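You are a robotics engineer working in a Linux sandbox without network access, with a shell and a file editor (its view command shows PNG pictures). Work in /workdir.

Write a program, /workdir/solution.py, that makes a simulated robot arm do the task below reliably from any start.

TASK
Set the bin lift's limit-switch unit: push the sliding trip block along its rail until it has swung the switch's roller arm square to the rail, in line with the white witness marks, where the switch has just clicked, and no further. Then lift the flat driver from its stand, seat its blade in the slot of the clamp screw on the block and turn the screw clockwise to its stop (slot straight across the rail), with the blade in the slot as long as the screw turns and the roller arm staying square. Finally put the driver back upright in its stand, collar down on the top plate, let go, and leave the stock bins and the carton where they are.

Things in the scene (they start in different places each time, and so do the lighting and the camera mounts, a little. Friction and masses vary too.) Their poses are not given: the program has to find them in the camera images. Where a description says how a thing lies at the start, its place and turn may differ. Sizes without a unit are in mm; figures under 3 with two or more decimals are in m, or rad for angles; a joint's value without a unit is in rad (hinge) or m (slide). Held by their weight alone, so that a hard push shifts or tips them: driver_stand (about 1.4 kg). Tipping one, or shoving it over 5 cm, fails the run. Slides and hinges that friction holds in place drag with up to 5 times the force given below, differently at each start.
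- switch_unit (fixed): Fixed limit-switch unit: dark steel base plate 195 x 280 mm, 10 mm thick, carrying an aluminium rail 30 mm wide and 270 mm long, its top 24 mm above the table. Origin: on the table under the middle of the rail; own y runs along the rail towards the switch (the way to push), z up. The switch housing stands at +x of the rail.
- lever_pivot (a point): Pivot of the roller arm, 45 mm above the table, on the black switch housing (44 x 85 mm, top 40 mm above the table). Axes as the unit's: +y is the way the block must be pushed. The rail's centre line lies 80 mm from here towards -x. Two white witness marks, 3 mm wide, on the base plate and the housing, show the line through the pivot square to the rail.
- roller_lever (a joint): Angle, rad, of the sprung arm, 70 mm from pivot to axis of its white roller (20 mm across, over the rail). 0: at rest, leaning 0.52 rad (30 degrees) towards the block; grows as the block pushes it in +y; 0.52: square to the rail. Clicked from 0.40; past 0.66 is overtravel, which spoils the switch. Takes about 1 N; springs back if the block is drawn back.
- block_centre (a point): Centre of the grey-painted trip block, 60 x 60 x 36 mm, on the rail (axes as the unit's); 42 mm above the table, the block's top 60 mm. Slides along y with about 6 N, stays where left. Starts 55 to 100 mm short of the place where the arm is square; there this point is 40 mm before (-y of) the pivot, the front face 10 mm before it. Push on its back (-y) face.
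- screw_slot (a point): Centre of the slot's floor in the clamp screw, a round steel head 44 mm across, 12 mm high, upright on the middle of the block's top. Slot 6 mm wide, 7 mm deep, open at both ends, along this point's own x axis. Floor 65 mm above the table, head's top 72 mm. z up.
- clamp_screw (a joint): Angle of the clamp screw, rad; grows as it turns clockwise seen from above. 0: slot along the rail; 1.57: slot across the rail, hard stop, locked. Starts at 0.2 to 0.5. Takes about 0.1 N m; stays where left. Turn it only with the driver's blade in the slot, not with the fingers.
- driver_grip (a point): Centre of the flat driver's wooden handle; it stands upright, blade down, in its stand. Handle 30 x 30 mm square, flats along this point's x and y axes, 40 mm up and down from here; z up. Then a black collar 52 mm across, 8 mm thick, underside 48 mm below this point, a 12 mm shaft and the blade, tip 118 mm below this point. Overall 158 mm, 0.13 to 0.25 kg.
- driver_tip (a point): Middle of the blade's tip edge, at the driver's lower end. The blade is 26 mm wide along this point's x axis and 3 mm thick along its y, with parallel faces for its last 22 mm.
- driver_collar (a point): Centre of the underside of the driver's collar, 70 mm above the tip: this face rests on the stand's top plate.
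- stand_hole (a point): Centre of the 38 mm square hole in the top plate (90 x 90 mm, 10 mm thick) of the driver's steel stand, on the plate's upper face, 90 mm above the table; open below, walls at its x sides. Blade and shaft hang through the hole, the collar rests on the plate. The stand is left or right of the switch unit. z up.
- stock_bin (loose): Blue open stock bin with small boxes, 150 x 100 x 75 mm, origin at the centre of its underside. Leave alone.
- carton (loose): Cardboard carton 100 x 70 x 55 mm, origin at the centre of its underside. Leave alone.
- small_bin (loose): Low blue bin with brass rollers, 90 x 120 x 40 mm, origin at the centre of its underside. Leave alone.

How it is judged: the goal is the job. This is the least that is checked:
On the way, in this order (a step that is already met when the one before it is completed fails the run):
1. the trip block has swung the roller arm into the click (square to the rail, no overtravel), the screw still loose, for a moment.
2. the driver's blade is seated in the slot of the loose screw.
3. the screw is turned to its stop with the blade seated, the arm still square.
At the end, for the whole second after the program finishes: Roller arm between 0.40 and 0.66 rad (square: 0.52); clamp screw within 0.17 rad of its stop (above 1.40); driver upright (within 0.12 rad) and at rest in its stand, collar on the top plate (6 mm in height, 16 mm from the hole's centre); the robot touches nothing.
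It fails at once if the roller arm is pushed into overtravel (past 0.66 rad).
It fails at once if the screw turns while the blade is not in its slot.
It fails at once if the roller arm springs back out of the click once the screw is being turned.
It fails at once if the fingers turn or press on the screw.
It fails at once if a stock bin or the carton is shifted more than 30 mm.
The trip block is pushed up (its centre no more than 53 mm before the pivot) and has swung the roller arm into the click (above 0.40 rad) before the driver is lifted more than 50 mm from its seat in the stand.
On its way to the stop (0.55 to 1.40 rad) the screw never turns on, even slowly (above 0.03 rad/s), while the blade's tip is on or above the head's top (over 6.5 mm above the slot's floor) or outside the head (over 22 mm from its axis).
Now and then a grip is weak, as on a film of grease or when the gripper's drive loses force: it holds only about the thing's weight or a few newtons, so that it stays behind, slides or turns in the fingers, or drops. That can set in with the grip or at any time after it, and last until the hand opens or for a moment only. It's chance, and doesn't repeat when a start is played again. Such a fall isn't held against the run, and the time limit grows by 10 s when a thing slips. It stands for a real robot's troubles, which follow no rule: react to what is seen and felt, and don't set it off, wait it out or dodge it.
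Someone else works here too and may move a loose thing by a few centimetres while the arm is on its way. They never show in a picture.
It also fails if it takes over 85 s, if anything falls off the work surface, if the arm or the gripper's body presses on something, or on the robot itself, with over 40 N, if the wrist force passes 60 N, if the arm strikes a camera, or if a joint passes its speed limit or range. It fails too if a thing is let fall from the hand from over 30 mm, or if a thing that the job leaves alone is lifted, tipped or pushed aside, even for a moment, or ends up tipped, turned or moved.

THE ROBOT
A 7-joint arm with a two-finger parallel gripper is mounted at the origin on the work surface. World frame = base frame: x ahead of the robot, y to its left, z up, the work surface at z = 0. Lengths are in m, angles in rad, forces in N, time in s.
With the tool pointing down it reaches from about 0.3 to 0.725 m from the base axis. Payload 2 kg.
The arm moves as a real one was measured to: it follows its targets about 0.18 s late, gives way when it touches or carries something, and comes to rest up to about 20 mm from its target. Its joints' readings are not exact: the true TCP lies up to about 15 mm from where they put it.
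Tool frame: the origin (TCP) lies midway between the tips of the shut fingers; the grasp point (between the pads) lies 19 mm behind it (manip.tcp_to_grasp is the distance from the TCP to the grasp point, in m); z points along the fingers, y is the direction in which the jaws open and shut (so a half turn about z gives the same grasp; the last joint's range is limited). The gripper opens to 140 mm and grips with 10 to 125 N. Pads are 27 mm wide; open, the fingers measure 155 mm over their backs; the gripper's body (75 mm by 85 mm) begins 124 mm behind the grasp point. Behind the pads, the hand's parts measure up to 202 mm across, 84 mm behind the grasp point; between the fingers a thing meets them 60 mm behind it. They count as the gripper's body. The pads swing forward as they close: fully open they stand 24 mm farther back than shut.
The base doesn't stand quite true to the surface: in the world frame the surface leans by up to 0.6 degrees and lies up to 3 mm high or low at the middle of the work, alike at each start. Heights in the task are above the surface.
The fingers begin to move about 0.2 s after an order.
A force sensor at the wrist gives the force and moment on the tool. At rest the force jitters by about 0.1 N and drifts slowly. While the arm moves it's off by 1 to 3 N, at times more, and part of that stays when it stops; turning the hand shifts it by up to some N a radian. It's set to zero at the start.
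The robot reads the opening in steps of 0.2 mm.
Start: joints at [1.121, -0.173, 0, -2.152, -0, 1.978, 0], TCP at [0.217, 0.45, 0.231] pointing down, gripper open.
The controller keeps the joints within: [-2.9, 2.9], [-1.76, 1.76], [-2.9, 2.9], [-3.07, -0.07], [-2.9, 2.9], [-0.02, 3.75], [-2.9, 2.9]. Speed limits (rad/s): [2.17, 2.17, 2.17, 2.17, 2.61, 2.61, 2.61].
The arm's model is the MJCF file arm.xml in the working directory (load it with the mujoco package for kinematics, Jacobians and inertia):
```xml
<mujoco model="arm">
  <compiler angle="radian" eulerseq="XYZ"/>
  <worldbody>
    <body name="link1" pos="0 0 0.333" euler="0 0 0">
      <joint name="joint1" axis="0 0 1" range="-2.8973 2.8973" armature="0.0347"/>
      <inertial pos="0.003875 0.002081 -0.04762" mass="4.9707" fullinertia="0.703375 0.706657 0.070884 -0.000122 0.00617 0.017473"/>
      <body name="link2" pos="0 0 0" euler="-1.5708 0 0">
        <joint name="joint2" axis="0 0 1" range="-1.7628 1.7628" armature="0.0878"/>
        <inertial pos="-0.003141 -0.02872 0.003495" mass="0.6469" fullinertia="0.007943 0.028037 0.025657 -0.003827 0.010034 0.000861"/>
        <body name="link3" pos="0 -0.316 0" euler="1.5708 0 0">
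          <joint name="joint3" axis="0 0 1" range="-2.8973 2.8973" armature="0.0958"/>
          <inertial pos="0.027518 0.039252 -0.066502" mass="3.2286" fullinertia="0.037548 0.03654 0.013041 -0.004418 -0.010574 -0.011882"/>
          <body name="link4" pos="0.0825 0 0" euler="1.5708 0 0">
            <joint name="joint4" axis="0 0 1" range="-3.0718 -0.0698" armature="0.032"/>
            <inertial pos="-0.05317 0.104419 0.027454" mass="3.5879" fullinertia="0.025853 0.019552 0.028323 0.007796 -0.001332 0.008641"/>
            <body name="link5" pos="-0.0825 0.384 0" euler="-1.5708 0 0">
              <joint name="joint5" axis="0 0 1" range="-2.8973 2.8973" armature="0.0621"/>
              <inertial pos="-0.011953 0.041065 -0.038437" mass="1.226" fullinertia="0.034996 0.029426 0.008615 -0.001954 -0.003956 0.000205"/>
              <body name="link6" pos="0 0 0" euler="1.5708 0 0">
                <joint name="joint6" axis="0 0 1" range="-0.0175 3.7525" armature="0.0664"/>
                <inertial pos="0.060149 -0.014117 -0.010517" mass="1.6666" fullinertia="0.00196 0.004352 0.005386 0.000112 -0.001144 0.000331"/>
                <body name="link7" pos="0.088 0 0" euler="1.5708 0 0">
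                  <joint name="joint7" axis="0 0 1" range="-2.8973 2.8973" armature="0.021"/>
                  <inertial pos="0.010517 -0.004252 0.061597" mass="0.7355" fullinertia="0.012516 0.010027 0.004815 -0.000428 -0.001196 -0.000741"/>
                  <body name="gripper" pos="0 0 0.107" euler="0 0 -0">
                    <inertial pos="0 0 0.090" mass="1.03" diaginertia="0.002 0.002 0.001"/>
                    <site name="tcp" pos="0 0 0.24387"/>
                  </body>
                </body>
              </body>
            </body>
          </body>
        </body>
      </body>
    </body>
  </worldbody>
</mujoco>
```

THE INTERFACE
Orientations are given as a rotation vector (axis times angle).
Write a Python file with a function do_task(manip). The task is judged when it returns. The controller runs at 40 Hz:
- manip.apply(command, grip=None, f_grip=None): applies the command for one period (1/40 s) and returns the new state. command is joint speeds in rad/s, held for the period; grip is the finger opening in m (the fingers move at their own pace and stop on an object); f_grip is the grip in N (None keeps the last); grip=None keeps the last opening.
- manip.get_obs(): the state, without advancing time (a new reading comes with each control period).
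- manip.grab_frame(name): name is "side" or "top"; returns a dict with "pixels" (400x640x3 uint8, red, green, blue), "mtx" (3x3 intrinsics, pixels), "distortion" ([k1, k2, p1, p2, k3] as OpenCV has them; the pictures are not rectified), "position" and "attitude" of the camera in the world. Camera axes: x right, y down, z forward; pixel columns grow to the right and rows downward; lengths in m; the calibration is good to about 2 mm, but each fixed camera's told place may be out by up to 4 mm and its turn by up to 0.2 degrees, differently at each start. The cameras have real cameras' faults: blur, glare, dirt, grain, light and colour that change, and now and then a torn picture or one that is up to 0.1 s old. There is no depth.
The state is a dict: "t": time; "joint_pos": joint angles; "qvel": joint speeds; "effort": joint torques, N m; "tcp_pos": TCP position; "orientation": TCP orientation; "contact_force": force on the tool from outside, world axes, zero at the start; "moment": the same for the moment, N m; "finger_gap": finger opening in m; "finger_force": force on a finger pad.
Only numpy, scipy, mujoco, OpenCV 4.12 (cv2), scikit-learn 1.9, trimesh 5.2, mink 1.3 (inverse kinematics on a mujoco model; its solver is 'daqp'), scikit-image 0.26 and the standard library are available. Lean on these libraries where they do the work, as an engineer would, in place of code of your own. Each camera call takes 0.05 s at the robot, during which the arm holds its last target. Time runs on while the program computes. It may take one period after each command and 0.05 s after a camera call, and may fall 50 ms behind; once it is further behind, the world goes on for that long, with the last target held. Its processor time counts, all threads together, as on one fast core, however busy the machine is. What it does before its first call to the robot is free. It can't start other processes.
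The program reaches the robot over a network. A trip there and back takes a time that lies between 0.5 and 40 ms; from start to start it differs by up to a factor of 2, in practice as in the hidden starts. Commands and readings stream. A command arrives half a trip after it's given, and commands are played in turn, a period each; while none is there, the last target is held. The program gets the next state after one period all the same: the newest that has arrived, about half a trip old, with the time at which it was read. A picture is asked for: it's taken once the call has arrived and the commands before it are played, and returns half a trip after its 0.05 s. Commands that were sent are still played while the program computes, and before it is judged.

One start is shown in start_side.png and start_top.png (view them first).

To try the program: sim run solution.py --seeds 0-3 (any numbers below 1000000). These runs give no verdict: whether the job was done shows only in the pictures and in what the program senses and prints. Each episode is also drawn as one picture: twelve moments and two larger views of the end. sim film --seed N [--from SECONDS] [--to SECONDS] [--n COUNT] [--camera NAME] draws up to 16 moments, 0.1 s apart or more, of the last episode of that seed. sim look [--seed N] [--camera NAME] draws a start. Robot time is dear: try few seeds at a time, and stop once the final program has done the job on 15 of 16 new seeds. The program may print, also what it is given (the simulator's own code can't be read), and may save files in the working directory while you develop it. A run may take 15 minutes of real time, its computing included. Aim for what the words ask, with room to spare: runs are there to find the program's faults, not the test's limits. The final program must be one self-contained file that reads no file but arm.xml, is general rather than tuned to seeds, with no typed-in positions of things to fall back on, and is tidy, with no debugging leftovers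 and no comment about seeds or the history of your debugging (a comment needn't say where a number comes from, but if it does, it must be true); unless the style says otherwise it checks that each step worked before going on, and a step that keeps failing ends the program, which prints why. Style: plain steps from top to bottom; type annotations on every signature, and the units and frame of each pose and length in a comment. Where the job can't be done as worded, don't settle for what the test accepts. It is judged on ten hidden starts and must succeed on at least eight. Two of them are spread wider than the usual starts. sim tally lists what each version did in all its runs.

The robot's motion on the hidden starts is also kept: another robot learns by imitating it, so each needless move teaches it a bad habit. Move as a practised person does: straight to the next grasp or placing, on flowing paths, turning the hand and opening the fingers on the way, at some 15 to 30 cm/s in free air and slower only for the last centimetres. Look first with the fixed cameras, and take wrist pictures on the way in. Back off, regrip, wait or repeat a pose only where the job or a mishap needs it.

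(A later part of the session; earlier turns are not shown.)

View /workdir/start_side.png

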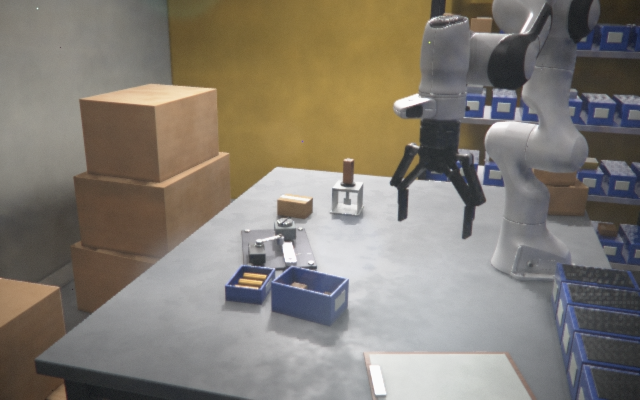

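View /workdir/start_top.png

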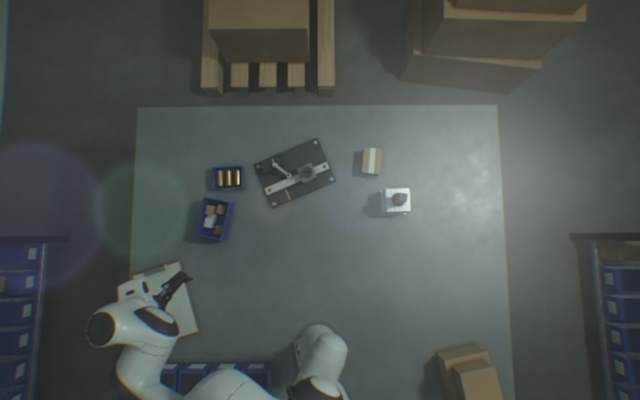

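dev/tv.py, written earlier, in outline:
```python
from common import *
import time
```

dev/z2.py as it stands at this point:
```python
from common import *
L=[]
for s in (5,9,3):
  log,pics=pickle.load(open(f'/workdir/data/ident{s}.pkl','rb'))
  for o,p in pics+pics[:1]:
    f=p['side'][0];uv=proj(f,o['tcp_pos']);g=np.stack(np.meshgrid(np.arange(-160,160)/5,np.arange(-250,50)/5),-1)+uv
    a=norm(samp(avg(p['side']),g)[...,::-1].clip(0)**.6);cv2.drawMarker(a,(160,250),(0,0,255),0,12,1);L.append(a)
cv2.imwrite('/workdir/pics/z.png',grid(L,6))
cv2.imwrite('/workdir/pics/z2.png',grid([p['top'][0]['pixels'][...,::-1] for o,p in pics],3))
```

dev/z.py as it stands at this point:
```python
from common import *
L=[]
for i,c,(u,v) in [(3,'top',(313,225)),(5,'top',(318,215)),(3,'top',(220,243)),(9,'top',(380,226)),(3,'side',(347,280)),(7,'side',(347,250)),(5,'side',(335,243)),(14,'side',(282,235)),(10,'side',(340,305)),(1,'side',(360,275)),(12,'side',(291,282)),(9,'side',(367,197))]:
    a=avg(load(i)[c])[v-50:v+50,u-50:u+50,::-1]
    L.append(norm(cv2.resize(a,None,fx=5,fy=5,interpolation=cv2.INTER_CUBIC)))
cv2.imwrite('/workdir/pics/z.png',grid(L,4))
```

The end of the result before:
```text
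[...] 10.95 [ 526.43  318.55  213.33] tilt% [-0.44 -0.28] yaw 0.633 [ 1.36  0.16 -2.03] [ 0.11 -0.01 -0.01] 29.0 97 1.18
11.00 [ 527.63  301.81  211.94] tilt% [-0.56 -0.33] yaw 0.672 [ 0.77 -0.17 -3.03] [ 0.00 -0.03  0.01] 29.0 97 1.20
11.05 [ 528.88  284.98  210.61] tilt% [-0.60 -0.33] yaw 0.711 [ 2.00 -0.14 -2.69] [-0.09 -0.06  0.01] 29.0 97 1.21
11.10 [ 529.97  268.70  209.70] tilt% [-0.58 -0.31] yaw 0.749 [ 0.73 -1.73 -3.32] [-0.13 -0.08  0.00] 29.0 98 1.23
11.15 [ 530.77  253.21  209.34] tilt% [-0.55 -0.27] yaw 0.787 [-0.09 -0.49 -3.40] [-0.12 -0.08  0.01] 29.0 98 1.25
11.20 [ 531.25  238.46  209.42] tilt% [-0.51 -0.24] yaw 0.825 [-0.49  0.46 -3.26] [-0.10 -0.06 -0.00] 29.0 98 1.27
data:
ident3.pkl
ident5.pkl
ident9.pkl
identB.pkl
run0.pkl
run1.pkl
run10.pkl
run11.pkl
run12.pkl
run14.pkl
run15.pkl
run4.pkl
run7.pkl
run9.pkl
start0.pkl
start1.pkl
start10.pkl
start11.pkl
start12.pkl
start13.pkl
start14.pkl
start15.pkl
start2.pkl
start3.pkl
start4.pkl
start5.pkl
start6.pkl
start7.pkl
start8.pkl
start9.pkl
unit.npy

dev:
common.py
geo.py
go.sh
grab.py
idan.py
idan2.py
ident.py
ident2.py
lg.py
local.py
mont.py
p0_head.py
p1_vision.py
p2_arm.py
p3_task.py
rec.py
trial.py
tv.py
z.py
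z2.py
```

```bash
cd /workdir; cat > dev/an1.py <<'E'
from tv import *
exec(open('/workdir/dev/p2_arm.py').read()+open('/workdir/dev/p3_task.py').read())
no=np.zeros((0,4));L=[]
def pose(o): R=Rot.from_rotvec(o['orientation']).as_matrix();return np.r_[o['tcp_pos'],np.arctan2(R[1,0],R[0,0])]
def survey(top,side):
    u0=rough_unit(top)
    v=fit([top],lambda v:switch(v[:4],v[4]),np.r_[u0,rough_block(top,u0)],np.diag([.002,.002,0,.02,.002])[[0,1,3,4]],rounds=12);unit=v[:4]
    g=spot(side,switch(np.zeros(4),v[4]),unit,8);return unit,v[4],side.project(g[:3])-side.project(unit[:3])
if __name__=='__main__':
  for s in (5,9,3):
    log,pics=pickle.load(open(f'/workdir/data/ident{s}.pkl','rb'));out=[]
    unit,al,sh=survey(Picture(pics[0][1]['top'],0,no),Picture(pics[0][1]['side'],0,no))
    for o,p in pics:
        side=Picture(p['side'],sh,no);h=pose(o);seen=spot(side,fingers(max(o['finger_gap'],0)),h,8);out.append(mm((h-seen)[:3]@side.axes[:,:2]))
    print(s,*out)
  for s in (1,9,0,7,10,11,12,14,15):
    log,fr=pickle.load(open(f'/workdir/data/run{s}.pkl','rb'));S=[(k,f) for n,k,f in fr if n=='side'];T=[f for n,k,f in fr if n=='top']
    unit,al,sh=survey(Picture(T[:2],0,no),Picture([S[0][1],S[1][1]],0,no));out=[];sw=switch(unit,.02,.52);d=0
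    for i,gap in((1,.14),(2,0),(3,.075),(4,.03)):
        k,f=S[i];side=Picture([f],sh,no);h=pose(log[k+(i>1)][2]);fg=fingers(gap)
        if i==2: fg=[Solid(x.rings,2,.2) for x in fg];seen=fit([side],lambda p:at(fg,p),h-d,ways_of(side,h)[:1],sw);ex=sw
        elif i==4: dd=spot(side,DRIVER,h-d-.091*UP,0,at(fg,h-d)+sw);ex=at(DRIVER,dd)+sw;seen=spot(side,fg,dd+.091*UP,0,ex);out.append(mm((h-.091*UP-dd)[:3]@side.axes[:,:2]))
        else: seen=spot(side,fg,h-d,12*(i==1));ex=[]
        if i==1: d=h-seen
        out.append(mm((h-seen)[:3]@side.axes[:,:2]));L.append(show(side,at(fg,seen)+ex,seen[:3]+[0,0,.03 if i<4 else -.025],40,3))
    print(s,*out)
  cv2.imwrite('/workdir/pics/z.png',grid(L,8))
E
python dev/an1.py
```

View /workdir/pics/z.png

```text
5 [-6.6 -3.1] [-7.3 -4.6] [-5.2 -3.5] [-4.9 -3.6] [-4.8 -4.1] [-5.4 -4.1] [-4.3 10. ] [-1.8 -5.8] [-5.6 -5.2] [-5.5 -5.6] [-0.6 -5.9]
9 [-0.1 -3.9] [-1.5 -5.1] [ 2.4 -4. ] [ 2.4 -2.6] [ 2.3 -2.7] [ 1.8 -2.8] [ 2.1 -3.7] [ 6.  -7.5] [ 1.5 -7. ] [ 1.  -7.5] [ 8.  -4.1]
3 [-4.7 -2.8] [-7.6 -3.1] [-5.7 -2.1] [-6.4 -1.2] [-6.1 -0.8] [-5.1 10.1] [-5.7 -1.6] [-3.  -4.5] [-7.2 -5.4] [-7.2 -5.3] [-1.3 -1.9]
1 [-6.6 11.3] [-6.5 11.3] [-7.8 10.6] [-8.2  5.4] [-6.7  1.4]
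9 [-0.2 -3.8] [ 0.5 -3.8] [ 7.1 -3. ] [ 0.2 -4.1] [ 0.4 -0.2]
0 [-1.4 -3.3] [ 0.9 -3.3] [-1.9 -5.5] [-2. -5.] [-2.1 -2.7]
7 [-8.  -2.1] [-8.1 -2.1] [-5.7 -2.9] [-4.3 -2.7] [-1.4 -5.9]
10 [-3.9 -3.9] [-4.  -3.9] [-5.9 -5.7] [-0.9 -8.1] [ 1.2 -7.4]
11 [-8.3 -1.5] [-8.3 -1.5] [-2.8 -5.2] [-6.  -1.6] [-5.7  0.1]
12 [-14.2   2.3] [-17.5   2.3] [-17.3  -1. ] [-14.3   5.9] [-15.8   4.3]
14 [-5.8 -5.4] [-4.6 -5.4] [-4.  -6.6] [-5.6 -7.3] [-6.6 -7.2]
15 [-4.9 -5.6] [-3.  -5.6] [-0.8 -4.6] [-4.  -5.6] [-3.4 -4.3]
```

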